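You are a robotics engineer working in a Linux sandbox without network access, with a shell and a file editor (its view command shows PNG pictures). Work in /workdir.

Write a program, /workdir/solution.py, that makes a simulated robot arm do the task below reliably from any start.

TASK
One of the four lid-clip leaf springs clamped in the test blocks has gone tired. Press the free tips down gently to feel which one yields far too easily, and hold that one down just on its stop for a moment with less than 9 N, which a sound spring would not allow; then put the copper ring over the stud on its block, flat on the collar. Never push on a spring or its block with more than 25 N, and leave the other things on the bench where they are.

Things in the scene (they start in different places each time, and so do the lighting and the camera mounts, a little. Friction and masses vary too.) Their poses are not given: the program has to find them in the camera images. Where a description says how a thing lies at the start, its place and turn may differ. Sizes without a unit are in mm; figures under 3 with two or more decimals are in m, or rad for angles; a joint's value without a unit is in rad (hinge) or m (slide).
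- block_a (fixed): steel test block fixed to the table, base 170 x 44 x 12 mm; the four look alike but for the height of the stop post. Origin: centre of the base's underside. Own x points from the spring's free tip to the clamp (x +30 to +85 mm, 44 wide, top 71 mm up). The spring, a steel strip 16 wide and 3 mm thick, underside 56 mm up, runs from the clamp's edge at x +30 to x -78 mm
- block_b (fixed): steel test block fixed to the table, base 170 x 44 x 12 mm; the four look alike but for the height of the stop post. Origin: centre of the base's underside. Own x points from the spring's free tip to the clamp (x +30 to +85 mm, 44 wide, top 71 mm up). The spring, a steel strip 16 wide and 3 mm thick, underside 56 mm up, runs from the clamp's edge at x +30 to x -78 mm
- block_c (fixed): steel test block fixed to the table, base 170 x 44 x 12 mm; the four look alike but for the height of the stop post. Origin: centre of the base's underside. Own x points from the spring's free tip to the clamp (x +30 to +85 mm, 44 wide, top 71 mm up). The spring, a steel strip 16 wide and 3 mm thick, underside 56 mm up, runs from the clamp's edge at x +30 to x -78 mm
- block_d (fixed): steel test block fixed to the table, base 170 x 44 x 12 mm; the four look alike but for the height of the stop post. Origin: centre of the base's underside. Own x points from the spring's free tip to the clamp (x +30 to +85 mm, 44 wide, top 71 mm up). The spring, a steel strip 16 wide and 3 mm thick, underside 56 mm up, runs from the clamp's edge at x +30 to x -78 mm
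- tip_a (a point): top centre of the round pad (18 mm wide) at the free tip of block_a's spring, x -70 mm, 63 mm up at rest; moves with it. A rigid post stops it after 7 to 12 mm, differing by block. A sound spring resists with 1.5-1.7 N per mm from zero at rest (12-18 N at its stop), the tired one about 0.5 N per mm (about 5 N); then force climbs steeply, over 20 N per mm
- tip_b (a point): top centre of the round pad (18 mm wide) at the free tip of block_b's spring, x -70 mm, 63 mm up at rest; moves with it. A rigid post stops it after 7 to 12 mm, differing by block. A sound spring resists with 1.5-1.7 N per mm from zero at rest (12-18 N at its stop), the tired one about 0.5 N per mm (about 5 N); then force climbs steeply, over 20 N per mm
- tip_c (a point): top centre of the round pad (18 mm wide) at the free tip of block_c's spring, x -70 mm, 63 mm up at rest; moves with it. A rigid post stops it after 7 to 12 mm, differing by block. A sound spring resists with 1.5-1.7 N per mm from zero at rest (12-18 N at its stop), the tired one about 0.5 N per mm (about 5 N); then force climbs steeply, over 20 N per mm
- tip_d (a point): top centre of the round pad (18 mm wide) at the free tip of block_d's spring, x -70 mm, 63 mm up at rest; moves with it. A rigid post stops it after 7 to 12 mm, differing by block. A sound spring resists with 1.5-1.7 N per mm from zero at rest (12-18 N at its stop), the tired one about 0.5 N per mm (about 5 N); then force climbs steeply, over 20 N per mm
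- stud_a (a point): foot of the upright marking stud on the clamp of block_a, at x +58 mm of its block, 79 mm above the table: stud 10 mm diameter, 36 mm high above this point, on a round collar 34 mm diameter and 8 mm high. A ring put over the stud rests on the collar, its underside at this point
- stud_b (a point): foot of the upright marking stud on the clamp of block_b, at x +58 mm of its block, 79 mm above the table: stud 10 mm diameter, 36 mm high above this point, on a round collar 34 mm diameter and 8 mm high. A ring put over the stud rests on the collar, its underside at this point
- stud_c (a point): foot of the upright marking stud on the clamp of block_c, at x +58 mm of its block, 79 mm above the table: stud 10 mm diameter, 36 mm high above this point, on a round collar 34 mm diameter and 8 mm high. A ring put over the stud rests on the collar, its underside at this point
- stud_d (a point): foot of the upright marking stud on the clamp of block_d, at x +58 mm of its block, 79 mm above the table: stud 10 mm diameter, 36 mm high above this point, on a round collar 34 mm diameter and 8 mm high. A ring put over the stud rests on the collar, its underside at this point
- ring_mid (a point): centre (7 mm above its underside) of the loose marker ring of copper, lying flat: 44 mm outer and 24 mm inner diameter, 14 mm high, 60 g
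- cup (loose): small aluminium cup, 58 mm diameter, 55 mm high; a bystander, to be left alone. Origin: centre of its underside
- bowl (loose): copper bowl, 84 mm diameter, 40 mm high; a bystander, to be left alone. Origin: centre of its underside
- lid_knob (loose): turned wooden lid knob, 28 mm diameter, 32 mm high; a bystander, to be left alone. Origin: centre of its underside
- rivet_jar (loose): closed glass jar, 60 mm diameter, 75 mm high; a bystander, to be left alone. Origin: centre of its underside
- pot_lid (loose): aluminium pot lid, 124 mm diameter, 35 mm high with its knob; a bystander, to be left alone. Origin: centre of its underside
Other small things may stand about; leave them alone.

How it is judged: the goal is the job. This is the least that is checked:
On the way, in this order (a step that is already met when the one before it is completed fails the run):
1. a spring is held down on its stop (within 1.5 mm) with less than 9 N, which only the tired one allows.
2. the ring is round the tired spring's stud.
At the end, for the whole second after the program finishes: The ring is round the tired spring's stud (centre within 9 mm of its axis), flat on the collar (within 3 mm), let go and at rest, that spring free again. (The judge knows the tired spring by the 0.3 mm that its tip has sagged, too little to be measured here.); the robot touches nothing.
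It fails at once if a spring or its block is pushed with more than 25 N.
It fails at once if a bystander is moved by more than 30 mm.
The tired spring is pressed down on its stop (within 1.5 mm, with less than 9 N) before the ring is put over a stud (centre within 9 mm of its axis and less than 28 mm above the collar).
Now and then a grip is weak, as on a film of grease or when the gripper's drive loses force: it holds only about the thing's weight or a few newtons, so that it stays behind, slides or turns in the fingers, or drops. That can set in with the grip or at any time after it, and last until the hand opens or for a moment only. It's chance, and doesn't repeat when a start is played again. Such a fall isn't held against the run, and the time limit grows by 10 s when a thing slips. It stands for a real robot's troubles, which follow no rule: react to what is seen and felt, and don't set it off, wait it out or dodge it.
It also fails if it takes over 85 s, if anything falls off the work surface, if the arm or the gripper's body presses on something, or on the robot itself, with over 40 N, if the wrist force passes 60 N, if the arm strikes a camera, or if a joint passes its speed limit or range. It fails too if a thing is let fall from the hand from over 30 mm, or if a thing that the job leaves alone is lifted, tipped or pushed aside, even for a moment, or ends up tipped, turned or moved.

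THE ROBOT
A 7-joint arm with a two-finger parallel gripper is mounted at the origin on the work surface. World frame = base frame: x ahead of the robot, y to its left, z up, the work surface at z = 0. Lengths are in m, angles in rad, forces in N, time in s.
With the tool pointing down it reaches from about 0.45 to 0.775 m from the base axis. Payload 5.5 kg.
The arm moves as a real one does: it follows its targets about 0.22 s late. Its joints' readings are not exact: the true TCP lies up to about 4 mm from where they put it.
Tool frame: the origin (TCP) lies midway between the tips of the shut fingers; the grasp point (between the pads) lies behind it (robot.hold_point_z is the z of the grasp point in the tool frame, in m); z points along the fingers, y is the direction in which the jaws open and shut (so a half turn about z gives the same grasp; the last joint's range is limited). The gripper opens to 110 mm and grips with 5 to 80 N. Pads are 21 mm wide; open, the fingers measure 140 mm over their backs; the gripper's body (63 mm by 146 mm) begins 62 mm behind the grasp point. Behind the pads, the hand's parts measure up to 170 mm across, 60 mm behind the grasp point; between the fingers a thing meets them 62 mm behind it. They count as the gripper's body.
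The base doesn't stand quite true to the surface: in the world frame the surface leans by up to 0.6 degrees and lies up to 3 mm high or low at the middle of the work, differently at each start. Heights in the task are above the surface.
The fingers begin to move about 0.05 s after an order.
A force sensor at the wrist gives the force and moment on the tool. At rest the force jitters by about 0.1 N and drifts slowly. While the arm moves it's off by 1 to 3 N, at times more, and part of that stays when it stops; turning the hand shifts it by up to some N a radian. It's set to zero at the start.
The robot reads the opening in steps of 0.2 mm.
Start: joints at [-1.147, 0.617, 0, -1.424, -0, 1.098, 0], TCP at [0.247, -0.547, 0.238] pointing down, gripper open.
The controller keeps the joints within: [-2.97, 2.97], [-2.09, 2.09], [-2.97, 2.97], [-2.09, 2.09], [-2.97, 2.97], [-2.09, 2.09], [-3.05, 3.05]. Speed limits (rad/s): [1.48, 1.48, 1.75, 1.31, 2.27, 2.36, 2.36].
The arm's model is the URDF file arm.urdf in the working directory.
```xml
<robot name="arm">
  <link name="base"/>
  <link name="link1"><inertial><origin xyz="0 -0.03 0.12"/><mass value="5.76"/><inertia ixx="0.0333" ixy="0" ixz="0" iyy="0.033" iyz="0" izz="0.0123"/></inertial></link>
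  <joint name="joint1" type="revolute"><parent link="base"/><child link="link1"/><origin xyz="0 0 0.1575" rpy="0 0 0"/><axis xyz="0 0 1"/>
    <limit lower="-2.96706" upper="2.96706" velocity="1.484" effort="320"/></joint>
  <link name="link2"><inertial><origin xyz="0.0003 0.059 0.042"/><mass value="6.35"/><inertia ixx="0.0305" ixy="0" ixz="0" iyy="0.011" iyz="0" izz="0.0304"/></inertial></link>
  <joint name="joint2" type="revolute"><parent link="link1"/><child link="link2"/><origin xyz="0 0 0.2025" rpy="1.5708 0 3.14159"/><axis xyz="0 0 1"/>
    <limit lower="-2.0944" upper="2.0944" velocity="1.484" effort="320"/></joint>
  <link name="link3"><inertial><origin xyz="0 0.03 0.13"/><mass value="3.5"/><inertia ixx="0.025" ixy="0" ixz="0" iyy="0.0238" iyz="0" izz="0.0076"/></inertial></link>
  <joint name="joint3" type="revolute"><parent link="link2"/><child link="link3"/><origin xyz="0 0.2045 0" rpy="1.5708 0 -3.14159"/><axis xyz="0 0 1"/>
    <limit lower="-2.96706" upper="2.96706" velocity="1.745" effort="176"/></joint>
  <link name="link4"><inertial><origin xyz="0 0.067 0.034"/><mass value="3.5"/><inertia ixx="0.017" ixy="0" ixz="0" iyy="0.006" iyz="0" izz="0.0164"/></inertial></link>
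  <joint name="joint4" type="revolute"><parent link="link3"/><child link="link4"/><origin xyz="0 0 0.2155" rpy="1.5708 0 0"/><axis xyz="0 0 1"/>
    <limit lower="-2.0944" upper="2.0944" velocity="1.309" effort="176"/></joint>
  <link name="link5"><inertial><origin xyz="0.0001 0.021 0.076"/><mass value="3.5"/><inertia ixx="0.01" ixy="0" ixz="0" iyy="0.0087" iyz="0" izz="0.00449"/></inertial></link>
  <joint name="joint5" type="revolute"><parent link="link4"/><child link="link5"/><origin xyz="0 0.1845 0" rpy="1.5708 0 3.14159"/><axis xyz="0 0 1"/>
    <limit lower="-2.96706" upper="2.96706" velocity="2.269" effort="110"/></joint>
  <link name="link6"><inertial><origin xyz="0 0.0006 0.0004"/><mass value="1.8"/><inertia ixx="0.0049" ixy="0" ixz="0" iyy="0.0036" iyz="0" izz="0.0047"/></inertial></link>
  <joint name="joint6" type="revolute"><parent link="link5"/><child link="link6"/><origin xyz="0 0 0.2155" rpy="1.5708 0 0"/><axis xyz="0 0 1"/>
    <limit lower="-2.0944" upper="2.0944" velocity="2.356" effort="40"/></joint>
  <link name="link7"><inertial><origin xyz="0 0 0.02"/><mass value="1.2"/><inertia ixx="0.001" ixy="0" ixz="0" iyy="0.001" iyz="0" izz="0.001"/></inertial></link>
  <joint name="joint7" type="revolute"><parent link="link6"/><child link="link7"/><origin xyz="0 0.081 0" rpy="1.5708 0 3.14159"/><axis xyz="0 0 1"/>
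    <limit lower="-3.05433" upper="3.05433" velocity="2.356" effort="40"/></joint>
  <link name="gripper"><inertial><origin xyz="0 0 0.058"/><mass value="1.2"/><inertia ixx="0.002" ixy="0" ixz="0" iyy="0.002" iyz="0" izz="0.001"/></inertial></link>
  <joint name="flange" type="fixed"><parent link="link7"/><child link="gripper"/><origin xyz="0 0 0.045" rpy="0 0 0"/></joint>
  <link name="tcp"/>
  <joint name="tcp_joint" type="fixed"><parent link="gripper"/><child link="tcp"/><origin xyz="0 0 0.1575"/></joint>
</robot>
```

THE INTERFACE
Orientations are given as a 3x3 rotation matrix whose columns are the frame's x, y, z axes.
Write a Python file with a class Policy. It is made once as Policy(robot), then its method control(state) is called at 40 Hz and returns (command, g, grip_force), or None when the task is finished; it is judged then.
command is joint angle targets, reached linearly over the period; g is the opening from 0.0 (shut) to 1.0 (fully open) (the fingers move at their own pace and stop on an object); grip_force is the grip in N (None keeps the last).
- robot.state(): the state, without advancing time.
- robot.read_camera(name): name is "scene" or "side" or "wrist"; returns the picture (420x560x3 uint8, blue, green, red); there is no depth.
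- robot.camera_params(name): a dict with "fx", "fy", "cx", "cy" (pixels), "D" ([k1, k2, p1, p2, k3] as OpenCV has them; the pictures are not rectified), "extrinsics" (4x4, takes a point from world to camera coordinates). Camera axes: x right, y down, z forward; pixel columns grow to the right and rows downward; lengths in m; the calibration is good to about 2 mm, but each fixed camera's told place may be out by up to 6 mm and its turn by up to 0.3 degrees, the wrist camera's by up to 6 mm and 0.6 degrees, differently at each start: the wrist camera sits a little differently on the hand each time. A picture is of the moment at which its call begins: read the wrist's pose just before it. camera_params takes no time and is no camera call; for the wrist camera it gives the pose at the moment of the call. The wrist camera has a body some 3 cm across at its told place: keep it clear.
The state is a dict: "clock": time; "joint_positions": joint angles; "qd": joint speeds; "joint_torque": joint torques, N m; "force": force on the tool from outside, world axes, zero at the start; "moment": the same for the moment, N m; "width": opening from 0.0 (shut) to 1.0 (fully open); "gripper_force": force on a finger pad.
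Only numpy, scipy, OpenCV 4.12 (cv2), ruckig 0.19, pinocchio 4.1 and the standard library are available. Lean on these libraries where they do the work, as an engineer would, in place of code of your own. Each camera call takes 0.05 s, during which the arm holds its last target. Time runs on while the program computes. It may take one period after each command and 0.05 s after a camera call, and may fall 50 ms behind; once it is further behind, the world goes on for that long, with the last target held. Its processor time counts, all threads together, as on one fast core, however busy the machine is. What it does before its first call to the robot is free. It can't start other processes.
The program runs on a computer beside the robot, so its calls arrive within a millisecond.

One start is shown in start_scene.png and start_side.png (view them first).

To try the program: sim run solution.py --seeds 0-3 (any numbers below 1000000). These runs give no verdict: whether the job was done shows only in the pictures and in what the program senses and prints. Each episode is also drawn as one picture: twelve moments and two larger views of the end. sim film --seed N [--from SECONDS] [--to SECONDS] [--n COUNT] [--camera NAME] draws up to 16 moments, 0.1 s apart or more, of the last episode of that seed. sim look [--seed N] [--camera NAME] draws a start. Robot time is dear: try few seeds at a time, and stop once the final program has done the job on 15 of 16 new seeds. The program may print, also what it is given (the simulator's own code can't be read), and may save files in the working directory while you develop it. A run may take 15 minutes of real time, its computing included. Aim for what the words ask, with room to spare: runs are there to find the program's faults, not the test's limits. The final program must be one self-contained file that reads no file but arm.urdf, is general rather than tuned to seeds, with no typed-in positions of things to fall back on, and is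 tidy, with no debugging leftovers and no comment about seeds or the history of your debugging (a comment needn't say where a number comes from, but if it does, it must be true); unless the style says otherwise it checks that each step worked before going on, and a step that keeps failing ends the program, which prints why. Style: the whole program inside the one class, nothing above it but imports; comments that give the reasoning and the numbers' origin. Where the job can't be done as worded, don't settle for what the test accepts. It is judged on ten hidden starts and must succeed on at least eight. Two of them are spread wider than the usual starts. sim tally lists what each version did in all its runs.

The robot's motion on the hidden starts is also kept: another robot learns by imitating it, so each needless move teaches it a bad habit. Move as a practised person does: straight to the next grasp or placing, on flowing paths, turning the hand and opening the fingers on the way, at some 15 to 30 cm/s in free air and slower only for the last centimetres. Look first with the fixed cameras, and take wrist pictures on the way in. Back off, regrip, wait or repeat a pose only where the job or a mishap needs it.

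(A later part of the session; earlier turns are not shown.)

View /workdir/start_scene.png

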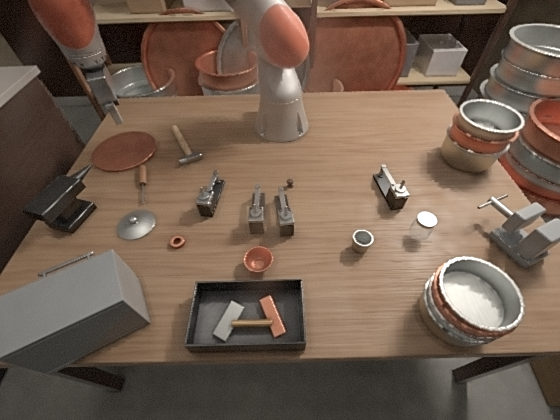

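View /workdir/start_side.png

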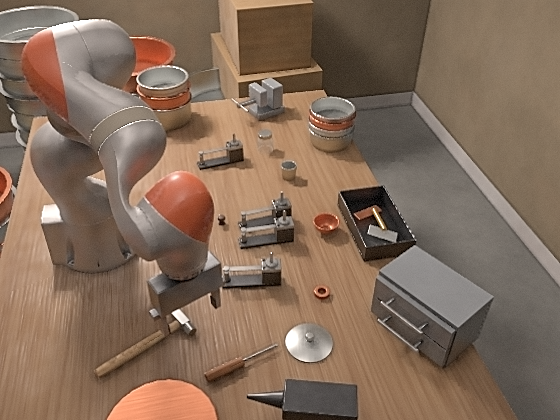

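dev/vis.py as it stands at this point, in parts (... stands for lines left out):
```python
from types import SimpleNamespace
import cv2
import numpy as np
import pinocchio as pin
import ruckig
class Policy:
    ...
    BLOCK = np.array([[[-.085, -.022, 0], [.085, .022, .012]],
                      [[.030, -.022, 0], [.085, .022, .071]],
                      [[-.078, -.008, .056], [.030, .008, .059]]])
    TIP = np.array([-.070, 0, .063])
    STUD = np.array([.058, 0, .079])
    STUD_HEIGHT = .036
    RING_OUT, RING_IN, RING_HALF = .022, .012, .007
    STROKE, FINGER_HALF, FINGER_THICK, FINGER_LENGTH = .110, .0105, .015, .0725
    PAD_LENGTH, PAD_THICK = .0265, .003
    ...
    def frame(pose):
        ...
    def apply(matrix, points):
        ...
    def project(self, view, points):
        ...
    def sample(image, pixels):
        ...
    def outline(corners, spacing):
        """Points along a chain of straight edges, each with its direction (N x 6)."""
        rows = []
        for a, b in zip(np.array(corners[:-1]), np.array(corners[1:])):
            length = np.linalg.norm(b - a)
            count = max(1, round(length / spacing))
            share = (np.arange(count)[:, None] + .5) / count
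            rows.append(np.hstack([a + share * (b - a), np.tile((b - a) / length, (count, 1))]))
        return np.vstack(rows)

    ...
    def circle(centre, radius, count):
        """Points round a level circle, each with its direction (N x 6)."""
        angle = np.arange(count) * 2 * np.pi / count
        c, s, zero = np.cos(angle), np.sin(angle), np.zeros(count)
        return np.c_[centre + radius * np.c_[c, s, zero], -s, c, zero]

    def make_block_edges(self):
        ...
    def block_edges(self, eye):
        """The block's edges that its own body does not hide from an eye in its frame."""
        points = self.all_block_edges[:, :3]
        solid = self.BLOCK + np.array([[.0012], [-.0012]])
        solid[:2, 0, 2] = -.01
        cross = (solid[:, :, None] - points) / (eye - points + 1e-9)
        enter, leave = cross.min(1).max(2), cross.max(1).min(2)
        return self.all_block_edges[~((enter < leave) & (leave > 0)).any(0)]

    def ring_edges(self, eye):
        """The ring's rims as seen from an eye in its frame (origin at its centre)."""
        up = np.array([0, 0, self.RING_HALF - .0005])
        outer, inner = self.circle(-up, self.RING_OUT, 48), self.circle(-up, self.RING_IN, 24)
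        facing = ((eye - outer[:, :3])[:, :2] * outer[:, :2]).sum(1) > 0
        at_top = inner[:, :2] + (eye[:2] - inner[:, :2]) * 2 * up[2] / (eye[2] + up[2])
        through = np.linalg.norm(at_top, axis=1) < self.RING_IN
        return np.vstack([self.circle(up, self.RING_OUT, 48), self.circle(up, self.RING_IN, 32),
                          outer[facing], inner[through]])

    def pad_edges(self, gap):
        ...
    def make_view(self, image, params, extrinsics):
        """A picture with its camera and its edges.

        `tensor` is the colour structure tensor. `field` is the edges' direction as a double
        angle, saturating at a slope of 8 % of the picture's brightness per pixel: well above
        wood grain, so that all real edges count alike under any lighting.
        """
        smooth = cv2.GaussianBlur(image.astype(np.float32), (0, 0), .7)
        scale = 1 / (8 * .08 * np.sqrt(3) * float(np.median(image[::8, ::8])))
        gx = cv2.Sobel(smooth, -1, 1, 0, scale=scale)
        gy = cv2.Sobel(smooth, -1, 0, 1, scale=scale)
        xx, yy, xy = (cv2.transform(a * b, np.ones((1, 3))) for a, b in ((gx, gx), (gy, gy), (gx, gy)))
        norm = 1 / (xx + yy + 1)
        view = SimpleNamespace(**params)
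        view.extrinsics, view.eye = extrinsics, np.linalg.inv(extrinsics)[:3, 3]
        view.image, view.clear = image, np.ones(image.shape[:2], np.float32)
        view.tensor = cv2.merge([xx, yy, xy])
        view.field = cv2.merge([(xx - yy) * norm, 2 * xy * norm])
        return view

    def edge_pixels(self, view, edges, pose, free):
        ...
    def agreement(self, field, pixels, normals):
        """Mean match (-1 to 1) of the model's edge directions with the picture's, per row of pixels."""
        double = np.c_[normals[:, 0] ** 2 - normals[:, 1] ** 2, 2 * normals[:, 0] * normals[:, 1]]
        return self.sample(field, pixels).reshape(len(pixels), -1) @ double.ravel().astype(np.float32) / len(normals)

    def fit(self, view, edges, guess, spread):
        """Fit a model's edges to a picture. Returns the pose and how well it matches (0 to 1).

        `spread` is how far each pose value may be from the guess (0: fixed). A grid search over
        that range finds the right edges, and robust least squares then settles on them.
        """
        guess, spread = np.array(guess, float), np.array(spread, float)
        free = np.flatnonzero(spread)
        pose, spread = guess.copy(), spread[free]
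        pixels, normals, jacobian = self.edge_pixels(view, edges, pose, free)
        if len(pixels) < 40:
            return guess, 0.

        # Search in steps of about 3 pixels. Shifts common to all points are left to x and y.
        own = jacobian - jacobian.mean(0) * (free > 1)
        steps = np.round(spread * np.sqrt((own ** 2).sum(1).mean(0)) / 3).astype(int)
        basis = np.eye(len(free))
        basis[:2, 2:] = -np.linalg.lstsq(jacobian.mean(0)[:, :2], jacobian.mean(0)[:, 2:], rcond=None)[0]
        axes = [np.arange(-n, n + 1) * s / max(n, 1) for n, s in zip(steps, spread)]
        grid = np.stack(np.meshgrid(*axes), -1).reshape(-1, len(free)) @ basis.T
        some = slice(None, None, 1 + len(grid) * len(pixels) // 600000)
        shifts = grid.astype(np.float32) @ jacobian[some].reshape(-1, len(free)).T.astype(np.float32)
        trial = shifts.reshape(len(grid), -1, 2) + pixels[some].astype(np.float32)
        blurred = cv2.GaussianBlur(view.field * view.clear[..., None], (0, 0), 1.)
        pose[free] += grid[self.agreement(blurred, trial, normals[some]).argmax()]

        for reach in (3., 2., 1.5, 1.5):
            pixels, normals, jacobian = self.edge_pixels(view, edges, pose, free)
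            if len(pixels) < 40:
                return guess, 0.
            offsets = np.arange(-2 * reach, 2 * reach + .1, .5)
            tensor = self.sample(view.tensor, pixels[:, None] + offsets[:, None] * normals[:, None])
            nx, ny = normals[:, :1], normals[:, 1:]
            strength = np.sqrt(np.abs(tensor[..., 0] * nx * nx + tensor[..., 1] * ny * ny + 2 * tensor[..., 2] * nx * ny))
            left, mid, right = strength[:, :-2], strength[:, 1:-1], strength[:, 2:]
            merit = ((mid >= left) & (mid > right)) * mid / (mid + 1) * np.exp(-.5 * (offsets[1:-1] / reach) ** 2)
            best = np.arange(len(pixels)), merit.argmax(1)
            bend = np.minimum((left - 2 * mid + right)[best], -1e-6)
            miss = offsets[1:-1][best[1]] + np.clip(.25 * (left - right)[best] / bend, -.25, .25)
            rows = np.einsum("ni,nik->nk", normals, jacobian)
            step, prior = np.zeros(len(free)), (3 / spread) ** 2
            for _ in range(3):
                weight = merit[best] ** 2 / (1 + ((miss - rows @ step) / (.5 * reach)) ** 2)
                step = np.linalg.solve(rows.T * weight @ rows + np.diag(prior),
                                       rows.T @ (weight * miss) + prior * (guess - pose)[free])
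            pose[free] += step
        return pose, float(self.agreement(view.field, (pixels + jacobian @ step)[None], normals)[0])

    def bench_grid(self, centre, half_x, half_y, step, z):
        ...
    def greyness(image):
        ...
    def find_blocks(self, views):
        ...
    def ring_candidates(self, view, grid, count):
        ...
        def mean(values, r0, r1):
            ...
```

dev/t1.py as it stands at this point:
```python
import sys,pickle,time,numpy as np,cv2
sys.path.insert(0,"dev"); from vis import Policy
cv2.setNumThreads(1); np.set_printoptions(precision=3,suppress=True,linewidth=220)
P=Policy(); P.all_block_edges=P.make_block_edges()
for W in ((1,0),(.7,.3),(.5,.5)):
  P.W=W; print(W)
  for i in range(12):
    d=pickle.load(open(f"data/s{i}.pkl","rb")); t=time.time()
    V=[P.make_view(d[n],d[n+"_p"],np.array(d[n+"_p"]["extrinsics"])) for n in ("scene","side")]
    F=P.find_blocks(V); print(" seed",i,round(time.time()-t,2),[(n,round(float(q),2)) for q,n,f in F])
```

```bash
cd /workdir; cat > solution.py <<'E'
from types import SimpleNamespace

import cv2
import numpy as np
import pinocchio as pin
import ruckig


class Policy:
    """Feel for the tired leaf spring, hold it on its stop, and mark its block with the ring.

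    The fixed cameras find the blocks and the ring to about a centimetre. Wrist pictures taken on
    the way in bring that to a millimetre or two, and the force sensor settles the heights. The job
    is a generator that `control` advances once a period; it only aims two jerk-limited tracks, one
    level and one vertical, whose overlap rounds the corners of every move.

    Units are m, rad, N and s. A pose is (x, y, z, yaw, pitch, roll). The "hand" frame is the tool
    frame turned half round y, so that its z points up and its x towards the wrist camera.
    """

    # The block in its own frame, from the task sheet: the low and high corners of base, clamp
    # and strip, then the top of the pad and the foot of the stud.
    BLOCK = np.array([[[-.085, -.022, 0], [.085, .022, .012]],
                      [[.030, -.022, 0], [.085, .022, .071]],
                      [[-.078, -.008, .056], [.030, .008, .059]]])
    TIP = np.array([-.070, 0, .063])
    STUD = np.array([.058, 0, .079])
    STUD_HEIGHT = .036
    RING_OUT, RING_IN, RING_HALF = .022, .012, .007

    # The gripper, from the task sheet; the pads' length and thickness were measured in wrist pictures.
    STROKE, FINGER_HALF, FINGER_THICK, FINGER_LENGTH = .110, .0105, .015, .0725
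    PAD_LENGTH, PAD_THICK = .026, .003
    HAND = np.diag([-1., 1., -1., 1.])

    PERIOD = .025
    LEAD = .12          # the slower of the arm's two measured lags; aiming this far ahead cancels it
    SPEED = .28         # in free air
    TRAVEL = .145       # fingertip height that carries the ring some 25 mm above the studs (115 mm)
    OPEN = .066         # 11 mm of room on each side of the ring
    GRASP_HEIGHT = .004  # fingertips above the bench: the pads then cover 10 of the ring's 14 mm
    GRIP = 12.          # 20 times the ring's weight, yet it slides before it can load a block much
    MATCH = .27         # edge match: true fits score 0.35 to 0.8, wrong places mostly under 0.2

    class Failure(Exception):
        """A step that kept failing."""

    class Track:
        """A jerk-limited motion that can be given a new target at any moment."""

        def __init__(self, position):
            count = len(position)
            self.planner, self.path = ruckig.Ruckig(count), ruckig.Trajectory(count)
            self.request = ruckig.InputParameter(count)
            self.request.synchronization = ruckig.Synchronization.Phase
            self.halt(position)

        def halt(self, position):
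            """Drop the plan and stand at `position`."""
            self.position = self.target = np.array(position, float)
            self.velocity = self.acceleration = np.zeros(len(position))
            self.time = self.duration = 0.
            self.planned = False

        def aim(self, target, speed, acceleration, end_velocity=0., at_least=None):
            """Plan to `target`; with an `end_velocity` the motion carries on beyond it."""
            request, ones = self.request, np.ones(len(self.position))
            self.target = target * ones
            request.current_position, request.current_velocity = self.position, self.velocity
            request.current_acceleration = self.acceleration
            request.target_position, request.target_velocity = self.target, end_velocity * ones
            request.max_velocity, request.max_acceleration = speed * ones, acceleration * ones
            request.max_jerk = 8 * acceleration * ones
            request.minimum_duration = at_least
            self.planner.calculate(request, self.path)
            self.time, self.duration, self.planned = 0., self.path.duration, True

        def advance(self, seconds):
            self.time += seconds
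            if self.planned:
                self.position, self.velocity, self.acceleration = map(np.array, self.path.at_time(self.time))

        @property
        def time_left(self):
            return max(self.duration - self.time, 0.)

    def __init__(self, robot):
        cv2.setNumThreads(1)
        self.robot = robot
        self.model = pin.buildModelFromUrdf("arm.urdf")
        self.data = self.model.createData()
        self.tcp = self.model.getFrameId("tcp")
        self.all_block_edges = self.make_block_edges()
        self.block_kernels = self.make_block_kernels()

        self.sense(robot.state())
        self.joints = np.array(self.state["joint_positions"])
        self.sweep = self.Track([*self.hand[:2, 3], self.yaw()])    # x, y, yaw
        self.lift = self.Track([self.hand[2, 3]])                   # z
        self.gap, self.clock = self.STROKE, self.state["clock"]
        self.bench = 0.     # height of the work surface where it was last felt
        self.script = self.run()

    def control(self, state):
        self.sense(state)
        if next(self.script, True):
            return None
        # A picture takes time. The plan keeps up with the clock so that the arm does not stall.
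        now = self.robot.state()["clock"]
        step, self.clock = np.clip(now - self.clock, self.PERIOD, 3 * self.PERIOD), now
        for track in (self.sweep, self.lift):
            track.advance(step)
        x, y, yaw = self.sweep.position + self.LEAD * self.sweep.velocity
        z, = self.lift.position + self.LEAD * self.lift.velocity
        self.joints = self.inverse(x, y, z, yaw, self.joints)
        return self.joints, self.gap / self.STROKE, self.GRIP

    # ------------------------------------------------------------------ the job

    def run(self):
        try:
            self.survey()
            tired = yield from self.find_tired_spring()
            yield from self.mark(tired)
        except self.Failure as reason:
            print("Stopped:", reason)
            self.sweep.halt([*self.hand[:2, 3], self.yaw()])
        yield from self.rise()

    def survey(self):
        """Calibrate the wrist camera and find the blocks and the ring, before the arm moves."""
        self.calibrate_wrist()
        for _ in range(3):
            self.fixed_views = [self.fixed_view("scene"), self.fixed_view("side")]
            self.blocks = self.find_blocks(self.fixed_views)
            if len(self.blocks) == 4:
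                break
        else:
            print(f"Only {len(self.blocks)} of the four blocks are in sight; trying those.")
        self.ring = self.find_ring(self.fixed_views)

    def find_tired_spring(self):
        """Feel the springs, nearest first, until one yields; hold that one on its stop."""
        self.gap = 0.
        for _ in range(2):
            untried = list(self.blocks)
            while untried:
                untried.sort(key=lambda b: np.linalg.norm(self.point(b, self.TIP) - self.hand[:3, 3]))
                block = untried.pop(0)
                if not (yield from self.reach_tip(block)):
                    print("A block was not recognised from close by; passing it over.")
                    continue
                spring = yield from self.feel_spring(block)
                if spring is None:
                    print("A spring's tip was not felt where it was seen.")
                    continue
                print(f"Spring at y = {block[1]:+.2f} m: {spring.rate / 1000:.2f} N/mm.")
                # Midway between the tired spring's 0.5 N/mm and a sound one's 1.5.
                if spring.rate < 1000 and (yield from self.hold_on_stop(spring)):
                    return block
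        raise self.Failure("no spring could be held on its stop with less than 9 N.")

    def reach_tip(self, block):
        """Bring the shut fingers over a block's pad, refining its pose on the way."""
        # Along the block, with the camera outward, the wrist picture shows the most of it.
        yaw = self.nearest_half_turn(block[3], np.arctan2(block[1], block[0]))
        block[2] = self.bench
        views = []

        def look():
            views.append(self.wrist_view())
            return self.refine(block, views, self.block_edges, (.022, .022, .007, .09, 0, 0))

        return (yield from self.approach(lambda: self.point(block, self.TIP), yaw, look, clear_of=.075))

    def feel_spring(self, block):
        """Press the pad down a few mm and return the line of force against height, or None."""
        top, speed = self.point(block, self.TIP)[2], .012
        self.lift.aim(top + .007, self.SPEED, 1., -speed)
        free = self.force
        while self.lift.time_left > 0 and self.force - free < 5:
            yield
        if self.lift.time_left > 0:     # met sooner than seen: back off a little and come in slowly
            self.lift.halt([self.height])
            yield from self.move_height(self.height + .012)
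            self.lift.aim(self.height - .002, speed, 1., -speed)

        # The sensor's offset is steady at a steady speed, so the readings just before the touch
        # are the zero. Two mm past the first newton is 6 N on a sound spring, and 4 mm deep on the
        # tired one: well short of any stop (7 mm or more).
        trace, touch = [], None
        while True:
            yield
            trace.append((self.height, self.force))
            heights, forces = np.transpose(trace)
            if touch is None:
                zero = np.median(forces[:-5][-8:]) if len(forces) > 5 else forces[0]
                if forces[-2:].min() - zero > .8:
                    touch = len(trace) - 2
                elif self.height < top - .012:
                    return None
            elif heights[touch] - self.height > .002 or self.force - zero > 7:
                break
        slope, offset = np.polyfit(heights[touch:], forces[touch:] - zero, 1)
        if slope > -200:
            return None
        top = -offset / slope
        self.bench = block[2] = top - self.TIP[2]
        return SimpleNamespace(rate=-slope, top=top, zero=zero)

    def hold_on_stop(self, spring):
        """Ease the soft spring onto its stop and keep it there; False if that was not felt."""
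        speed = .002
        self.lift.aim(self.lift.position - .0008, .012, .3, -speed)
        trace = []
        while True:
            yield
            trace.append((self.height, self.force - spring.zero))
            heights, forces = np.transpose(trace[-24:])
            expected = np.median(forces + spring.rate * (heights - self.height))
            if spring.top - self.height > .016 or forces[-1] > 8:
                return False
            if forces[-1] - expected > .7:
                break
        self.lift.halt([self.height])
        held = []
        for _ in range(40):
            yield
            held.append(self.force - spring.zero)
        print(f"Held on its stop, {(spring.top - self.height) * 1000:.1f} mm down, with {np.mean(held):.1f} N.")
        return max(held) < 9

    def mark(self, block):
        """Put the ring over the block's stud, finding it again whenever it gets away."""
        for _ in range(5):
            if self.ring is None:
                yield from self.search_for_ring(block)
                if self.ring is None:
                    return
            if (yield from self.pick_ring()):
                yield from self.place_ring(block)
            yield from self.rise(wait=False)
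            if self.ring_is_seated(block, [self.wrist_view()]):
                return
            self.ring = None
        raise self.Failure("the ring could not be put on the collar in five tries.")

    def pick_ring(self):
        """Grasp the ring from above; True once it is between the pads."""
        ring, views = self.ring, []
        yaw = self.grasp_yaw(ring)
        ring[2] += self.bench

        def look():
            views.append(self.wrist_view())
            return self.refine(ring, views, self.ring_edges, (.022, .022, .008, 0, 0, 0))

        if not (yield from self.approach(lambda: ring, yaw, look, clear_of=.075, gap=self.OPEN)):
            print("The ring is not where it was seen.")
            return False
        self.lift.aim(ring[2] - self.RING_HALF + self.GRASP_HEIGHT, self.SPEED, 1.)
        while self.height > ring[2] + .085:
            yield
        if look():
            self.steer(ring)
        level = ring[2] - self.RING_HALF + self.GRASP_HEIGHT
        self.lift.aim(level + .006, self.SPEED, 1.2, -.025)
        free = self.force
        while self.lift.time_left > 0 and self.force - free < 6:
            yield
        self.lift.aim(level, .025, 1.)
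        while self.lift.time_left > 0 and self.force - free < 6:
            yield
        if self.force - free >= 6:
            self.lift.halt([self.height + .0015])
            if self.height > ring[2] + .003:
                print("The hand met something above the ring.")
                return False

        self.gap, self.picked_at = 0., (*self.sweep.target, self.lift.target[0])
        for _ in range(60):
            yield
            if self.state["gripper_force"] > .5 * self.GRIP or not self.holding():
                break
        if not self.holding() or self.width > 2 * self.RING_OUT + .004:
            print("The grasp missed the ring.")
            yield from self.let_go()
            return False
        self.held = np.array([0, 0, ring[2] - self.lift.target[0]])     # ring's centre in the hand frame
        return True

    def place_ring(self, block):
        """Carry the ring to the stud, lower it until the collar is felt, and let go."""
        yaw, views = self.sweep.target[2], []
        yaw = np.clip(yaw, *(np.arctan2(block[1], block[0]) + np.array([-1.6, 1.6])))
        turn = self.frame((0, 0, 0, yaw, 0, 0))

        def goal():
            return self.point(block, self.STUD) + (0, 0, self.RING_HALF) - self.apply(turn, self.held)

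        def look():
            view = self.wrist_view()
            if not self.measure_held_ring(view):
                return False
            # The block is known from the press already, so a failed fit here does no harm.
            views.append(view)
            self.refine(block, views, self.block_edges, (.005, .005, 0, .02, 0, 0))
            return True

        for _ in range(3):
            square = yield from self.approach(goal, yaw, look, clear_of=.07, go_on=self.holding)
            if not self.holding():
                break
            if not square:
                print("The ring has turned in the fingers; setting it down to grasp it afresh.")
                yield from self.approach(lambda: self.picked_at, self.picked_at[2], lambda: True,
                                         clear_of=.07, go_on=self.holding)
                yield from self.set_down(self.picked_at[3] + .02, self.picked_at[3] - .005)
                break
            while self.sweep.time_left > .2:
                yield
            seat = goal()[2]
            yield from self.set_down(seat + .004, seat - .005)
            if self.height < seat + .012 or not self.holding():
                break
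            print("The ring caught on the stud; lining it up again.")
        if not self.holding():
            print("The ring slipped out of the fingers.")
        yield from self.let_go()

    def set_down(self, slow_from, lowest):
        """Lower the ring until it is felt to rest on something."""
        speed = .006
        self.lift.aim(slow_from, .15, .6, -speed)
        forces = [self.force]
        while self.holding() and self.height > lowest:
            yield
            # Braking alone reads as a newton or two, so the fine threshold waits for a steady speed.
            steady = self.lift.time > self.lift.duration + .2
            if self.force - np.median(forces[-8:]) > (1.2 if steady else 4):
                break
            forces.append(self.force)
        self.lift.halt([self.height])

    def let_go(self):
        self.gap = self.OPEN
        self.brake()
        for _ in range(40):
            yield
            if self.width > self.OPEN - .01:
                break

    def search_for_ring(self, block):
        """Find the ring again, first from here and then with the arm out of the cameras' way."""
        for aside in (0, .5, -1.):
            if aside:
                bearing = np.arctan2(self.hand[1, 3], self.hand[0, 3])
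                bearing += aside if bearing < 0 else -aside
                spot = .5 * np.array([np.cos(bearing), np.sin(bearing)])
                yield from self.approach(lambda: spot, bearing, lambda: True, clear_of=.12)
            yield from self.rise()
            yield from self.pause(.3)       # a dropped ring needs a moment to come to rest
            self.fixed_views = [self.fixed_view("scene"), self.fixed_view("side")]
            wrist = self.wrist_view()
            if self.ring_is_seated(block, [wrist]):
                return
            self.ring = self.find_ring(self.fixed_views + [wrist])
            if self.ring is not None:
                return
        raise self.Failure("the ring is nowhere to be seen lying within reach.")

    def holding(self):
        return self.width > 2 * self.RING_OUT - .005

    # ------------------------------------------------------------------ motion

    def approach(self, goal, yaw, look, clear_of, gap=None, go_on=lambda: True):
        """Arc over to `goal()` at travel height, correcting it by `look()` on the way in.

        The sideways move starts at the height `clear_of`; the rise is over before it has covered
        2 cm. Returns while the hand is still closing in, so that the descent blends in, and tells
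        whether the last look succeeded.
        """
        start = self.sweep.position
        self.lift.aim(self.bench + self.TRAVEL, self.SPEED, 1.2)
        while self.lift.position[0] < self.bench + clear_of and go_on():
            yield
        if not go_on():
            return False
        self.gap = self.gap if gap is None else gap
        target = np.array([*goal()[:2], yaw])
        self.limits = self.sweep_limits(start, target)
        self.sweep.aim(target, *self.limits)
        if self.lift.position[0] > self.lift.target[0] + .02:       # coming from above: glide down
            self.lift.aim(self.lift.target, self.SPEED, .5, at_least=max(self.sweep.duration - .3, .1))

        free, seen = np.array(self.state["force"]), False
        for tries, time_left in enumerate((.55, .3, 0, 0)):
            while go_on() and (self.sweep.time_left > time_left or self.height < self.bench + .12):
                if np.linalg.norm(self.state["force"] - free) > 18:
                    raise self.Failure("the hand ran into something on its way.")
                yield
            if not go_on():
                return False
            seen = look()
            if seen:
                self.steer(goal())
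            yield
            if seen and tries:
                break
        return seen

    def sweep_limits(self, start, target):
        """Speed and acceleration per axis for a straight move that keeps every joint under 75 %."""
        change = abs(target - start)
        path = [self.joints]
        for x, y, yaw in np.linspace(start, target, 9):
            path.append(self.inverse(x, y, self.TRAVEL, yaw, path[-1]))
        by_joints = 8 * (abs(np.diff(path[1:], axis=0)) / self.model.velocityLimit).max() / .75
        seconds = max(np.hypot(*change[:2]) / self.SPEED, by_joints, .3)
        speed = np.maximum(change / seconds, (.08, .08, .3))
        return speed, 3.5 * speed

    def steer(self, point):
        """Bend the running move to a corrected goal, without hurrying it."""
        speed, acceleration = self.limits
        self.sweep.aim(np.array([*point[:2], self.sweep.target[2]]), speed, 1.5 * acceleration,
                       at_least=max(self.sweep.time_left, .01))

    def brake(self):
        if self.sweep.time_left > 0:
            self.steer_to = self.sweep.position + .2 * self.sweep.velocity
            self.sweep.aim(self.steer_to, self.limits[0], 1.5 * self.limits[1])

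    def rise(self, wait=True):
        """Go straight up to travel height; without `wait`, return once clear of the studs."""
        self.lift.aim(self.bench + self.TRAVEL, self.SPEED, 1.2)
        while self.lift.time_left + self.sweep.time_left > 0 if wait else self.height < self.bench + .125:
            yield

    def move_height(self, z):
        self.lift.aim(z, self.SPEED, 1.)
        while self.lift.time_left > 0:
            yield
        yield from self.pause(.2)

    def pause(self, seconds):
        for _ in range(round(seconds / self.PERIOD)):
            yield

    def grasp_yaw(self, ring):
        """The least turn of the hand that leaves fingers, body and camera room beside the ring."""
        bearing = np.arctan2(ring[1], ring[0])
        tall = np.vstack([self.point(b, np.array([[.058, 0, .115]])) for b in self.blocks])
        low = np.vstack([self.point(b, self.outline(
            [(-.085, -.022, 0), (.085, -.022, 0), (.085, .022, 0), (-.085, .022, 0), (-.085, -.022, 0)],
            .005)[:, :3]) for b in self.blocks])
        # Unknown things: a place is taken if it differs from the wood in both fixed cameras.
        clutter = [self.unlike_wood(view.image) for view in self.fixed_views]
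        back = self.OPEN / 2 + self.FINGER_THICK
        fingers = self.grid((0, 0), .016, back + .006, .004, .015)
        fingers = fingers[:, abs(fingers[0, :, 1]) > self.RING_OUT + .006]
        body = self.grid((0, 0), .036, .09, .006, self.FINGER_LENGTH)

        def crowding(points, centre, half, room):
            outside = np.maximum(abs(points[:, :2] - centre) - half, 0)
            return max(0., 1 - np.linalg.norm(outside, axis=1).min() / room)

        def cost(yaw):
            hand = self.frame((ring[0], ring[1], 0, yaw, 0, 0))
            studs, bases = (self.apply(np.linalg.inv(hand), points) for points in (tall, low))
            total = (4 * crowding(bases, 0, (self.FINGER_HALF, back), .02)
                     + 4 * crowding(studs, 0, (.0315, .085), .04)
                     + 2 * crowding(studs, self.camera_place[:2], .015, .025))
            for weight, part in ((6, fingers), (3, body)):
                total += weight * np.min([self.sample(c, self.project(v, self.apply(hand, part)))
                                          for c, v in zip(clutter, self.fixed_views)], 0).mean()
            return total + .3 * abs(yaw - self.sweep.target[2])

        return min(bearing + np.radians(np.arange(-110, 111, 5)), key=cost)

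    # ------------------------------------------------------------------ kinematics

    def sense(self, state):
        self.state = state
        self.hand = self.forward(np.array(state["joint_positions"]))
        self.height, self.force = self.hand[2, 3], state["force"][2]
        self.width = state["width"] * self.STROKE

    def yaw(self):
        return np.arctan2(self.hand[1, 0], self.hand[0, 0])

    def forward(self, joints):
        pin.framesForwardKinematics(self.model, self.data, joints)
        return self.data.oMf[self.tcp].homogeneous @ self.HAND

    def inverse(self, x, y, z, yaw, joints):
        """Joint angles for the hand pointing down, by Newton steps; joint 3 keeps the elbow up.

        The elbow's range keeps the wrist between about 0.42 and 0.79 m from the base axis, so
        beyond those radii the hand leans (the wrist is 0.2835 m behind the fingertips).
        """
        radius, soft = np.hypot(x, y), .006
        excess = soft * (np.logaddexp(0, (.423 - radius) / soft) - np.logaddexp(0, (radius - .78) / soft))
        lean = pin.exp3(np.arcsin(excess / .2835) * np.array([-y, x, 0]) / radius)
        rotation = lean @ pin.rpy.rpyToMatrix(0, 0, yaw)
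        joints, moving = joints.copy(), [0, 1, 3, 4, 5, 6]
        for _ in range(4):
            hand = self.forward(joints)
            jacobian = pin.computeFrameJacobian(self.model, self.data, joints, self.tcp, pin.LOCAL_WORLD_ALIGNED)
            error = np.r_[(x, y, z) - hand[:3, 3], pin.log3(rotation @ hand[:3, :3].T)]
            joints[moving] += np.linalg.solve(jacobian[:, moving], error)
        return np.clip(joints, self.model.lowerPositionLimit + .015, self.model.upperPositionLimit - .015)

    @staticmethod
    def frame(pose):
        matrix = np.eye(4)
        matrix[:3, :3] = pin.rpy.rpyToMatrix(float(pose[5]), float(pose[4]), float(pose[3]))
        matrix[:3, 3] = pose[:3]
        return matrix

    @staticmethod
    def apply(matrix, points):
        return points @ matrix[:3, :3].T + matrix[:3, 3]

    def point(self, pose, local):
        return self.apply(self.frame(pose), local)

    @staticmethod
    def nearest_half_turn(angle, near):
        return near + (angle - near + np.pi / 2) % np.pi - np.pi / 2

    # ------------------------------------------------------------------ finding things

    def calibrate_wrist(self):
        """Correct the wrist camera's told place (up to 6 mm out) from the open pads it sees."""
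        for _ in range(3):
            params = self.robot.camera_params("wrist")
            self.mount = np.array(params["extrinsics"]) @ self.hand     # hand frame to camera
            view = self.make_view(self.robot.read_camera("wrist"), params, self.mount)
            edges = self.pad_edges(self.width)
            pose, match = self.fit([view], lambda eye: edges, np.zeros(6), (.009, .009, .007, .012, 0, 0))
            if match > self.MATCH:
                self.mount = self.mount @ self.frame(pose)
                break
        else:
            print("The pads were not recognised; using the wrist camera's told place.")
        self.camera_place = np.linalg.inv(self.mount)[:3, 3]

    def find_blocks(self, views):
        """Poses of up to four blocks: grey shapes in the scene picture, confirmed by their edges."""
        layers = [self.grid((.5, 0), .3, .66, self.block_kernels.step, z) for z in (.065, .012)]
        grey = cv2.GaussianBlur(self.greyness(views[0].image), (0, 0), .7)
        top, base = (self.sample(grey, self.project(views[0], layer)) for layer in layers)
        grid, yaws = layers[0], self.block_kernels.yaws
        scores = np.array([cv2.filter2D(top, -1, upper) + cv2.filter2D(base, -1, lower)
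                           for upper, lower in self.block_kernels.pairs])
        for score, yaw in zip(scores, yaws):
            for part in (self.TIP, self.STUD):      # both ends have to be within reach
                radius = np.hypot(grid[..., 0] + np.cos(yaw) * part[0], grid[..., 1] + np.sin(yaw) * part[0])
                score[(radius < .35) | (radius > .83)] = -1

        blocks = []
        for _ in range(70):
            turn, row, column = np.unravel_index(scores.argmax(), scores.shape)
            guess = np.array([*grid[row, column, :2], 0, yaws[turn], 0, 0])
            # Each camera is fitted by itself: their calibrations can disagree by over a centimetre.
            poses, matches = zip(*(self.fit([view], self.block_edges, guess, (.02, .02, 0, .16, 0, 0))
                                   for view in views))
            local = abs(self.apply(np.linalg.inv(self.frame(guess)), grid))
            if np.mean(matches) > .32:
                blocks.append(np.average(poses, 0, np.maximum(matches, .01) ** 2))
                if len(blocks) == 4:
                    break
                scores[:, (local[..., 0] < .12) & (local[..., 1] < .05)] = -1
            else:
                similar = np.cos(yaws - yaws[turn]) > .9
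                scores[similar[:, None, None] & (local[..., :2] < .02).all(2)] = -1
        return blocks

    def make_block_kernels(self):
        """Per yaw, the filters for strip and clamp seen from above, and for the base."""
        step, yaws, pairs = .006, np.radians(np.arange(-180, 180, 15)), []
        u, v = np.meshgrid(*2 * [np.arange(-19, 20) * step], indexing="ij")
        for yaw in yaws:
            x, y = np.cos(yaw) * u + np.sin(yaw) * v, np.cos(yaw) * v - np.sin(yaw) * u
            strip, clamp, base, near, wide_strip, wide_clamp, wide_base = (
                (x > x0) & (x < x1) & (abs(y) < half) for x0, x1, half in (
                    (-.078, .03, .008), (.03, .085, .022), (-.085, .03, .022), (-.105, .105, .042),
                    (-.085, .03, .015), (.022, .093, .03), (-.09, .09, .027)))
            strip, clamp, base, round_top, round_base = (
                part / part.sum() for part in (strip, clamp, base, near & ~wide_strip & ~wide_clamp, near & ~wide_base))
            pairs.append(((strip + clamp) / 2 - round_top, .4 * (base - round_base)))
        return SimpleNamespace(step=step, yaws=yaws, pairs=pairs)

    def find_ring(self, views):
        """The ring's pose on the bench, or None: a red spot with a dark hole, confirmed by its rims."""
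        step = .003
        grid = self.grid((.5, 0), .33, .66, step, .012)
        reach = np.hypot(grid[..., 0], grid[..., 1])
        radius = np.hypot(*np.meshgrid(*2 * [np.arange(-13, 14) * step]))
        disc, around, face, hole = (band / band.sum() for band in (
            (radius >= r0) & (radius < r1) for r0, r1 in ((0, .022), (.027, .04), (.013, .021), (0, .009))))
        found = []
        for view in views:
            pixels = self.project(view, grid)
            _, green, red = cv2.split(np.log(self.sample(view.image, pixels).astype(np.float32) + 25))
            score = cv2.filter2D(red - green, -1, disc - around) + .3 * cv2.filter2D(green, -1, face - hole)
            score *= cv2.erode(self.sample(view.clear, pixels), np.ones((9, 9))) * (reach > .35) * (reach < .83)
            for _ in range(4):
                row, column = np.unravel_index(score.argmax(), score.shape)
                cv2.circle(score, (int(column), int(row)), 10, -1, cv2.FILLED)
                guess = (*grid[row, column, :2], self.RING_HALF, 0, 0, 0)
                poses, matches = zip(*(self.fit([v], self.ring_edges, guess, (.016, .016, 0, 0, 0, 0)) for v in views))
                if max(matches) > .42:
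                    found.append((sum(sorted(matches)[-2:]), np.average(poses, 0, np.maximum(matches, .01) ** 4)))
            if any(total > .9 for total, _ in found):       # plain in two pictures
                break
        return max(found, key=lambda item: item[0])[1] if found else None

    def refine(self, pose, views, edges, spread):
        """Improve `pose` in place from the newest wrist picture and the earlier ones that fitted."""
        better, match = self.fit(views, edges, pose, spread)
        if match < self.MATCH:
            views.pop()
            return False
        pose[:] = better
        return True

    def measure_held_ring(self, view):
        """Update where the ring sits in the hand and blank it in the view; False if it is askew."""
        guess = (*self.apply(view.hand, self.held), self.yaw(), 0, 0)
        pose, match = self.fit([view], self.ring_edges, guess, (.006, .006, .007, 0, .2, 0))
        # Tilted by 0.25 rad, the ring still passes the stud with 5 mm to spare on each side.
        if match < self.MATCH or abs(pose[4]) > .25:
            return False
        self.held = self.apply(np.linalg.inv(view.hand), pose[:3])
        rims = [self.circle((0, 0, z), self.RING_OUT + .002, 24)[:, :3] for z in (-self.RING_HALF, self.RING_HALF)]
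        self.blank(view, self.point(pose, np.vstack(rims)))
        return True

    def ring_is_seated(self, block, views):
        """Whether the ring is seen lying flat on the collar, round the stud."""
        seat = self.point(block, self.STUD) + (0, 0, self.RING_HALF)
        pose, match = self.fit(views, self.ring_edges, (*seat, 0, 0, 0), (.009, .009, .004, 0, 0, 0))
        off = pose[:3] - seat
        if match < self.MATCH or np.hypot(*off[:2]) > .009 or abs(off[2]) > .005:
            return False
        print(f"The ring is on the collar, {np.hypot(*off[:2]) * 1000:.1f} mm off the stud's axis.")
        return True

    # ------------------------------------------------------------------ edge models

    @staticmethod
    def outline(corners, spacing):
        """Points along a chain of straight edges, each with its direction (N x 6)."""
        rows = []
        for a, b in zip(np.array(corners[:-1]), np.array(corners[1:])):
            length = np.linalg.norm(b - a)
            count = max(1, round(length / spacing))
            share = (np.arange(count)[:, None] + .5) / count
            rows.append(np.hstack([a + share * (b - a), np.tile((b - a) / length, (count, 1))]))
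        return np.vstack(rows)

    @staticmethod
    def circle(centre, radius, count):
        """Points round a level circle, each with its direction (N x 6)."""
        angle = np.arange(count) * 2 * np.pi / count
        c, s, zero = np.cos(angle), np.sin(angle), np.zeros(count)
        return np.c_[centre + radius * np.c_[c, s, zero], -s, c, zero]

    def make_block_edges(self):
        line, step = self.outline, .005
        edges = [self.circle(self.TIP, .009, 28), self.circle(self.STUD, .017, 24),
                 line([(.03, -.022, .071), (.085, -.022, .071), (.085, .022, .071),
                       (.03, .022, .071), (.03, -.022, .071)], step / 1.5),
                 line([(-.085, -.022, 0), (.085, -.022, 0), (.085, .022, 0),
                       (-.085, .022, 0), (-.085, -.022, 0)], step),
                 line([(.03, -.022, .012), (-.085, -.022, .012), (-.085, .022, .012), (.03, .022, .012)], step)]
        for side in (-1, 1):
            edges += [line([(-.062, side * .008, .058), (.03, side * .008, .058)], step),
                      line([(.03, side * .022, .012), (.03, side * .022, .071)], step),
                      line([(.085, side * .022, 0), (.085, side * .022, .071)], step)]
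        return np.vstack(edges)

    def block_edges(self, eye):
        """The block's edges that its own body does not hide from an eye in its frame."""
        points = self.all_block_edges[:, :3]
        solid = self.BLOCK + np.array([[.0012], [-.0012]])      # shrunk, so that no box hides its own rim
        solid[:2, 0, 2] = -.01
        cross = (solid[:, :, None] - points) / (eye - points + 1e-9)
        enter, leave = cross.min(1).max(2), cross.max(1).min(2)
        return self.all_block_edges[~((enter < leave) & (leave > 0)).any(0)]

    def ring_edges(self, eye):
        """The ring's rims as seen from an eye in its frame (origin at its centre)."""
        up = np.array([0, 0, self.RING_HALF - .0005])
        outer, inner = self.circle(-up, self.RING_OUT, 48), self.circle(-up, self.RING_IN, 24)
        facing = ((eye - outer[:, :3])[:, :2] * outer[:, :2]).sum(1) > 0
        at_top = inner[:, :2] + (eye[:2] - inner[:, :2]) * 2 * up[2] / (eye[2] + up[2])
        through = np.linalg.norm(at_top, axis=1) < self.RING_IN
        return np.vstack([self.circle(up, self.RING_OUT, 48), self.circle(up, self.RING_IN, 32),
                          outer[facing], inner[through]])

    def pad_edges(self, gap):
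        """The edges of the two finger pads that the wrist camera sees, in the hand frame."""
        x, z, edges = self.FINGER_HALF, self.PAD_LENGTH, []
        for side in (-1, 1):
            face, back, outside = (side * (gap / 2 + d) for d in (0, self.PAD_THICK, self.FINGER_THICK))
            edges += [self.outline([(x, outside, z), (x, outside, 0), (x, face, 0), (-x, face, 0), (-x, face, z),
                                    (-x, back, z), (x, back, z), (x, back, 0)], .001)]
        return np.vstack(edges)

    # ------------------------------------------------------------------ pictures

    def fixed_view(self, name):
        params = self.robot.camera_params(name)
        return self.make_view(self.robot.read_camera(name), params, np.array(params["extrinsics"]))

    def wrist_view(self):
        """A wrist picture with the fingers and the gripper's body blanked."""
        self.sense(self.robot.state())
        params = self.robot.camera_params("wrist")
        view = self.make_view(self.robot.read_camera("wrist"), params, self.mount @ np.linalg.inv(self.hand))
        view.hand, x, inner = self.hand, self.FINGER_HALF + .001, self.width / 2 - .001
        outer = inner + self.FINGER_THICK + .003
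        for box in (((-x, x), (inner, outer), (-.001, self.FINGER_LENGTH)),
                    ((-x, x), (-inner, -outer), (-.001, self.FINGER_LENGTH)),
                    ((0, .023), (-.085, .085), (self.FINGER_LENGTH,))):
            self.blank(view, self.apply(self.hand, np.stack(np.meshgrid(*box), -1).reshape(-1, 3)))
        return view

    def blank(self, view, points):
        cv2.fillConvexPoly(view.clear, cv2.convexHull(self.project(view, points).round().astype(np.int32)), 0)

    @staticmethod
    def make_view(image, params, extrinsics):
        """A picture with its camera and its edges.

        `tensor` is the colour structure tensor. `field` is the edges' direction as a double angle,
        saturating at a slope of 8 % of the picture's brightness per pixel. That is above most wood
        grain, so real edges count alike under any lighting.
        """
        smooth = cv2.GaussianBlur(image.astype(np.float32), (0, 0), .7)
        scale = 1 / (8 * .08 * np.sqrt(3) * max(float(np.median(image[::8, ::8])), 1.))
        gx, gy = cv2.Sobel(smooth, -1, 1, 0, scale=scale), cv2.Sobel(smooth, -1, 0, 1, scale=scale)
        xx, yy, xy = (cv2.transform(a * b, np.ones((1, 3))) for a, b in ((gx, gx), (gy, gy), (gx, gy)))
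        norm = 1 / (xx + yy + 1)
        view = SimpleNamespace(**params)
        view.extrinsics, view.eye = extrinsics, np.linalg.inv(extrinsics)[:3, 3]
        view.image, view.clear = image, np.ones(image.shape[:2], np.float32)
        view.tensor, view.field = cv2.merge([xx, yy, xy]), cv2.merge([(xx - yy) * norm, 2 * xy * norm])
        view.blurred = cv2.GaussianBlur(view.field, (0, 0), 1.)
        return view

    @staticmethod
    def greyness(image):
        """0 on the bench's wood, 1 on bare steel: the loss of colour against the surroundings."""
        blue, _, red = cv2.split(image.astype(np.float32))
        colour = (red - blue) / (red + blue + 20)
        wood = cv2.medianBlur(np.clip(colour * 400, 0, 255).astype(np.uint8), 61) / np.float32(400)
        return np.clip(1.4 - 1.6 * colour / np.maximum(wood, .06), 0, 1)

    @staticmethod
    def unlike_wood(image):
        """0 on the wood and in its light shadows, 1 on things of another colour or much darker."""
        ratio = np.log((image + np.float32(15)) / (cv2.medianBlur(image, 61) + np.float32(15)))
        return np.clip(np.maximum(5 * abs(ratio[..., 2] - ratio[..., 0]), -2.2 * ratio[..., 1]) - .8, 0, 1)

    @staticmethod
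    def grid(centre, half_x, half_y, step, z):
        x, y = np.meshgrid(centre[0] + np.arange(-half_x, half_x + step / 2, step),
                           centre[1] + np.arange(-half_y, half_y + step / 2, step), indexing="ij")
        return np.dstack([x, y, np.full_like(x, z)])

    def project(self, view, points):
        """Pixels of world points (an array of any shape ending in 3), by OpenCV's lens model."""
        local = self.apply(view.extrinsics, points)
        depth = np.maximum(local[..., 2], .02)
        x, y = local[..., 0] / depth, local[..., 1] / depth
        r2 = np.minimum(x * x + y * y, 4)
        k1, k2, p1, p2, k3 = view.D
        radial = 1 + r2 * (k1 + r2 * (k2 + r2 * k3))
        u = x * radial + 2 * p1 * x * y + p2 * (r2 + 2 * x * x)
        v = y * radial + 2 * p2 * x * y + p1 * (r2 + 2 * y * y)
        return np.stack([view.fx * u + view.cx, view.fy * v + view.cy], -1)

    @staticmethod
    def sample(image, pixels):
        return cv2.remap(image, pixels.astype(np.float32), None, cv2.INTER_LINEAR)

    # ------------------------------------------------------------------ edge fitting

    def fit(self, views, edges, guess, spread):
        """Fit a model's edges to pictures. Returns the pose and its match in the last picture.

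        `spread` is how far each pose value may be from the guess (0: fixed). A grid search over
        that range finds the right edges in the last picture, and robust least squares over all
        the pictures then settles on them.
        """
        guess, spread = np.array(guess, float), np.array(spread, float)
        free = np.flatnonzero(spread)
        pose, prior = guess.copy(), (3 / spread[free]) ** 2
        seen = self.edge_pixels(views[-1], edges, pose, free)
        if seen is None:
            return guess, 0.
        pose[free] += self.search(views[-1], *seen, spread[free])
        for reach in (3., 2., 1.5, 1.5):        # pixels
            seen = [self.edge_pixels(view, edges, pose, free) for view in views]
            if seen[-1] is None:
                return guess, 0.
            parts = [self.nearest_edges(view, *s, reach) for view, s in zip(views, seen) if s is not None]
            rows, miss, merit = map(np.concatenate, zip(*parts))
            step = np.zeros(len(free))
            for _ in range(3):
                weight = merit ** 2 / (1 + ((miss - rows @ step) / (.5 * reach)) ** 2)
                step = np.linalg.solve(rows.T * weight @ rows + np.diag(prior),
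                                       rows.T @ (weight * miss) + prior * (guess - pose)[free])
            pose[free] += step
        pixels, normals, jacobian = seen[-1]
        return pose, float(self.agreement(views[-1].field, (pixels + jacobian @ step)[None], normals)[0])

    def edge_pixels(self, view, edges, pose, free):
        """Pixels, normals and pixel Jacobian (N x 2 x free) of the edges in sight; None if too few."""
        matrix = self.frame(pose)
        model = edges(self.apply(np.linalg.inv(matrix), view.eye))
        pixels = self.project(view, self.apply(matrix, model[:, :3]))
        seen = self.sample(view.clear, pixels[None])[0] > .99
        if seen.sum() < 50:
            return None
        points, directions, pixels = model[seen, :3], model[seen, 3:], pixels[seen]
        along = self.project(view, self.apply(matrix, points + 1e-4 * directions)) - pixels
        normals = along[:, ::-1] * (1, -1) / (np.linalg.norm(along, axis=1, keepdims=True) + 1e-12)
        moved = [self.project(view, self.point(pose + 1e-5 * np.eye(6)[i], points)) for i in free]
        return pixels, normals, (np.stack(moved, -1) - pixels[..., None]) / 1e-5

    def search(self, view, pixels, normals, jacobian, spread):
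        """The change of pose within `spread` that matches best, tried in steps of about 3 pixels."""
        # The first two values, x and y, shift the picture; the others are tried without their shift.
        mean, basis = jacobian.mean(0), np.eye(len(spread))
        basis[:2, 2:] = -np.linalg.solve(mean[:, :2], mean[:, 2:])
        steps = np.round(spread * np.sqrt(((jacobian @ basis) ** 2).sum(1).mean(0)) / 3).astype(int)
        axes = [np.arange(-n, n + 1) * s / max(n, 1) for n, s in zip(np.minimum(steps, (15, 15, 3, 3)[:len(steps)]), spread)]
        changes = np.stack(np.meshgrid(*axes), -1).reshape(-1, len(spread))[:32000] @ basis.T
        some = slice(None, None, 1 + len(changes) * len(pixels) // 600000)
        shifts = changes.astype(np.float32) @ jacobian[some].reshape(-1, len(spread)).T.astype(np.float32)
        trials = shifts.reshape(len(changes), -1, 2) + pixels[some].astype(np.float32)
        return changes[self.agreement(view.blurred * view.clear[..., None], trials, normals[some]).argmax()]

    def nearest_edges(self, view, pixels, normals, jacobian, reach):
        """Per model point: its row of the Jacobian, the offset to the best edge across it, its merit."""
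        offsets = np.arange(-2 * reach, 2 * reach + .1, .5)
        xx, yy, xy = cv2.split(self.sample(view.tensor, pixels[:, None] + offsets[:, None] * normals[:, None]))
        nx, ny = normals[:, :1], normals[:, 1:]
        strength = np.sqrt(abs(xx * nx * nx + yy * ny * ny + 2 * xy * nx * ny))
        left, mid, right, offsets = strength[:, :-2], strength[:, 1:-1], strength[:, 2:], offsets[1:-1]
        merit = ((mid >= left) & (mid > right)) * mid / (mid + 1) * np.exp(-.5 * (offsets / reach) ** 2)
        best = np.arange(len(pixels)), merit.argmax(1)
        bend = np.minimum((left - 2 * mid + right)[best], -1e-6)
        miss = offsets[best[1]] + np.clip(.25 * (left - right)[best] / bend, -.25, .25)
        return np.einsum("ni,nik->nk", normals, jacobian), miss, merit[best]

    def agreement(self, field, pixels, normals):
        """Mean match (-1 to 1) of the model's edge directions with the picture's, per row of pixels."""
        double = np.c_[normals[:, 0] ** 2 - normals[:, 1] ** 2, 2 * normals[:, 0] * normals[:, 1]]
        return self.sample(field, pixels).reshape(len(pixels), -1) @ double.ravel().astype(np.float32) / len(normals)
E
cat > dev/mkdbg.py <<'E'
import sys
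s=open("solution.py").read()
s+='''

import pickle, hashlib, time
_P=Policy
class Policy(_P):
    def __init__(s,robot):
        s.L=dict(log=[],fits=[],views=[]); super().__init__(robot)
    def make_view(s,image,params,E):
        v=_P.make_view(image,params,E); v.id=len(s.L["views"]); s.L["views"].append(dict(im=image,p=params,E=E,st=s.state)); return v
    def fit(s,views,edges,guess,spread):
        t=time.process_time(); r=super().fit(views,edges,guess,spread)
        if hasattr(views[-1],"hand"):
            s.L["fits"].append(dict(t=s.state["clock"],ids=[v.id for v in views],name=edges.__name__,guess=np.array(guess),spread=spread,pose=r[0].copy(),q=r[1],dt=time.process_time()-t,hand=views[-1].hand))
        return r
    def control(s,st):
        r=super().control(st)
        g=s.script; names=[]
        while g is not None and g.gi_frame is not None: names.append(g.gi_code.co_name); g=g.gi_yieldfrom
        s.L["log"].append(dict(st=st,hand=s.hand[:3,3].copy(),yaw=s.yaw(),plan=np.r_[s.sweep.position,s.lift.position],ph=names[-1] if names else "",bench=s.bench))
        if r is None:
            h=hashlib.md5(s.L["views"][0]["im"].tobytes()).hexdigest()[:6]; s.L["blocks"]=s.blocks
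            pickle.dump(s.L,open(f"/workdir/data/r_{h}.pkl","wb")); print("log",h)
        return r
'''
if len(sys.argv)>1: s+=open(sys.argv[1]).read()
open("dev/dbg.py","w").write(s)
E
cat > dev/t3.py <<'E'
import sys,pickle,time,numpy as np,cv2
sys.path.insert(0,"."); from solution import Policy
np.set_printoptions(precision=3,suppress=True,linewidth=220)
class R:
    def __init__(s,d): s.d=d
    def state(s): return s.d["state"]
    def camera_params(s,n): return s.d[n+"_p"]
    def read_camera(s,n): return s.d[n]
for i in range(12):
    P=Policy(R(pickle.load(open(f"data/s{i}.pkl","rb")))); n=[0]; f=P.fit
    def fit(*a): n[0]+=1; return f(*a)
    P.fit=fit
    t=time.process_time(); P.survey(); t=time.process_time()-t; P.sweep.target[2]=0; t2=time.process_time(); y=P.grasp_yaw(P.ring)
    print(i,round(t,2),n,len(P.blocks),P.ring[:2],round(y*57.3),round(time.process_time()-t2,3),P.camera_place*1e3)
E
python3 dev/t3.py
```

```text
0 2.03 [17] 4 [0.613 0.209] -1 0.111 [ 75.776  10.859 135.202]
1 1.58 [33] 4 [0.625 0.195] -3 0.069 [ 74.908   5.123 136.062]
2 1.88 [35] 4 [ 0.682 -0.181] 0 0.074 [ 77.095  10.456 137.546]
3 1.95 [35] 4 [0.623 0.238] 1 0.066 [ 72.156   9.484 134.482]
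4 1.76 [17] 4 [ 0.613 -0.222] -25 0.118 [ 71.44    9.293 141.653]
5 1.77 [25] 4 [0.613 0.359] -55 0.068 [ 68.624  10.996 139.572]
6 1.86 [17] 4 [ 0.703 -0.149] -2 0.068 [ 72.863  10.741 132.763]
7 1.81 [25] 4 [0.533 0.27 ] 52 0.066 [ 72.495   7.612 135.53 ]
8 1.68 [17] 4 [0.636 0.267] -2 0.074 [ 74.036   7.913 135.644]
9 1.43 [31] 4 [0.547 0.347] -23 0.07 [ 72.462  11.913 135.379]
10 1.37 [27] 4 [ 0.538 -0.293] -4 0.069 [ 76.036   5.368 139.849]
11 1.37 [17] 4 [0.545 0.159] -19 0.069 [ 77.233  11.572 138.804]
```

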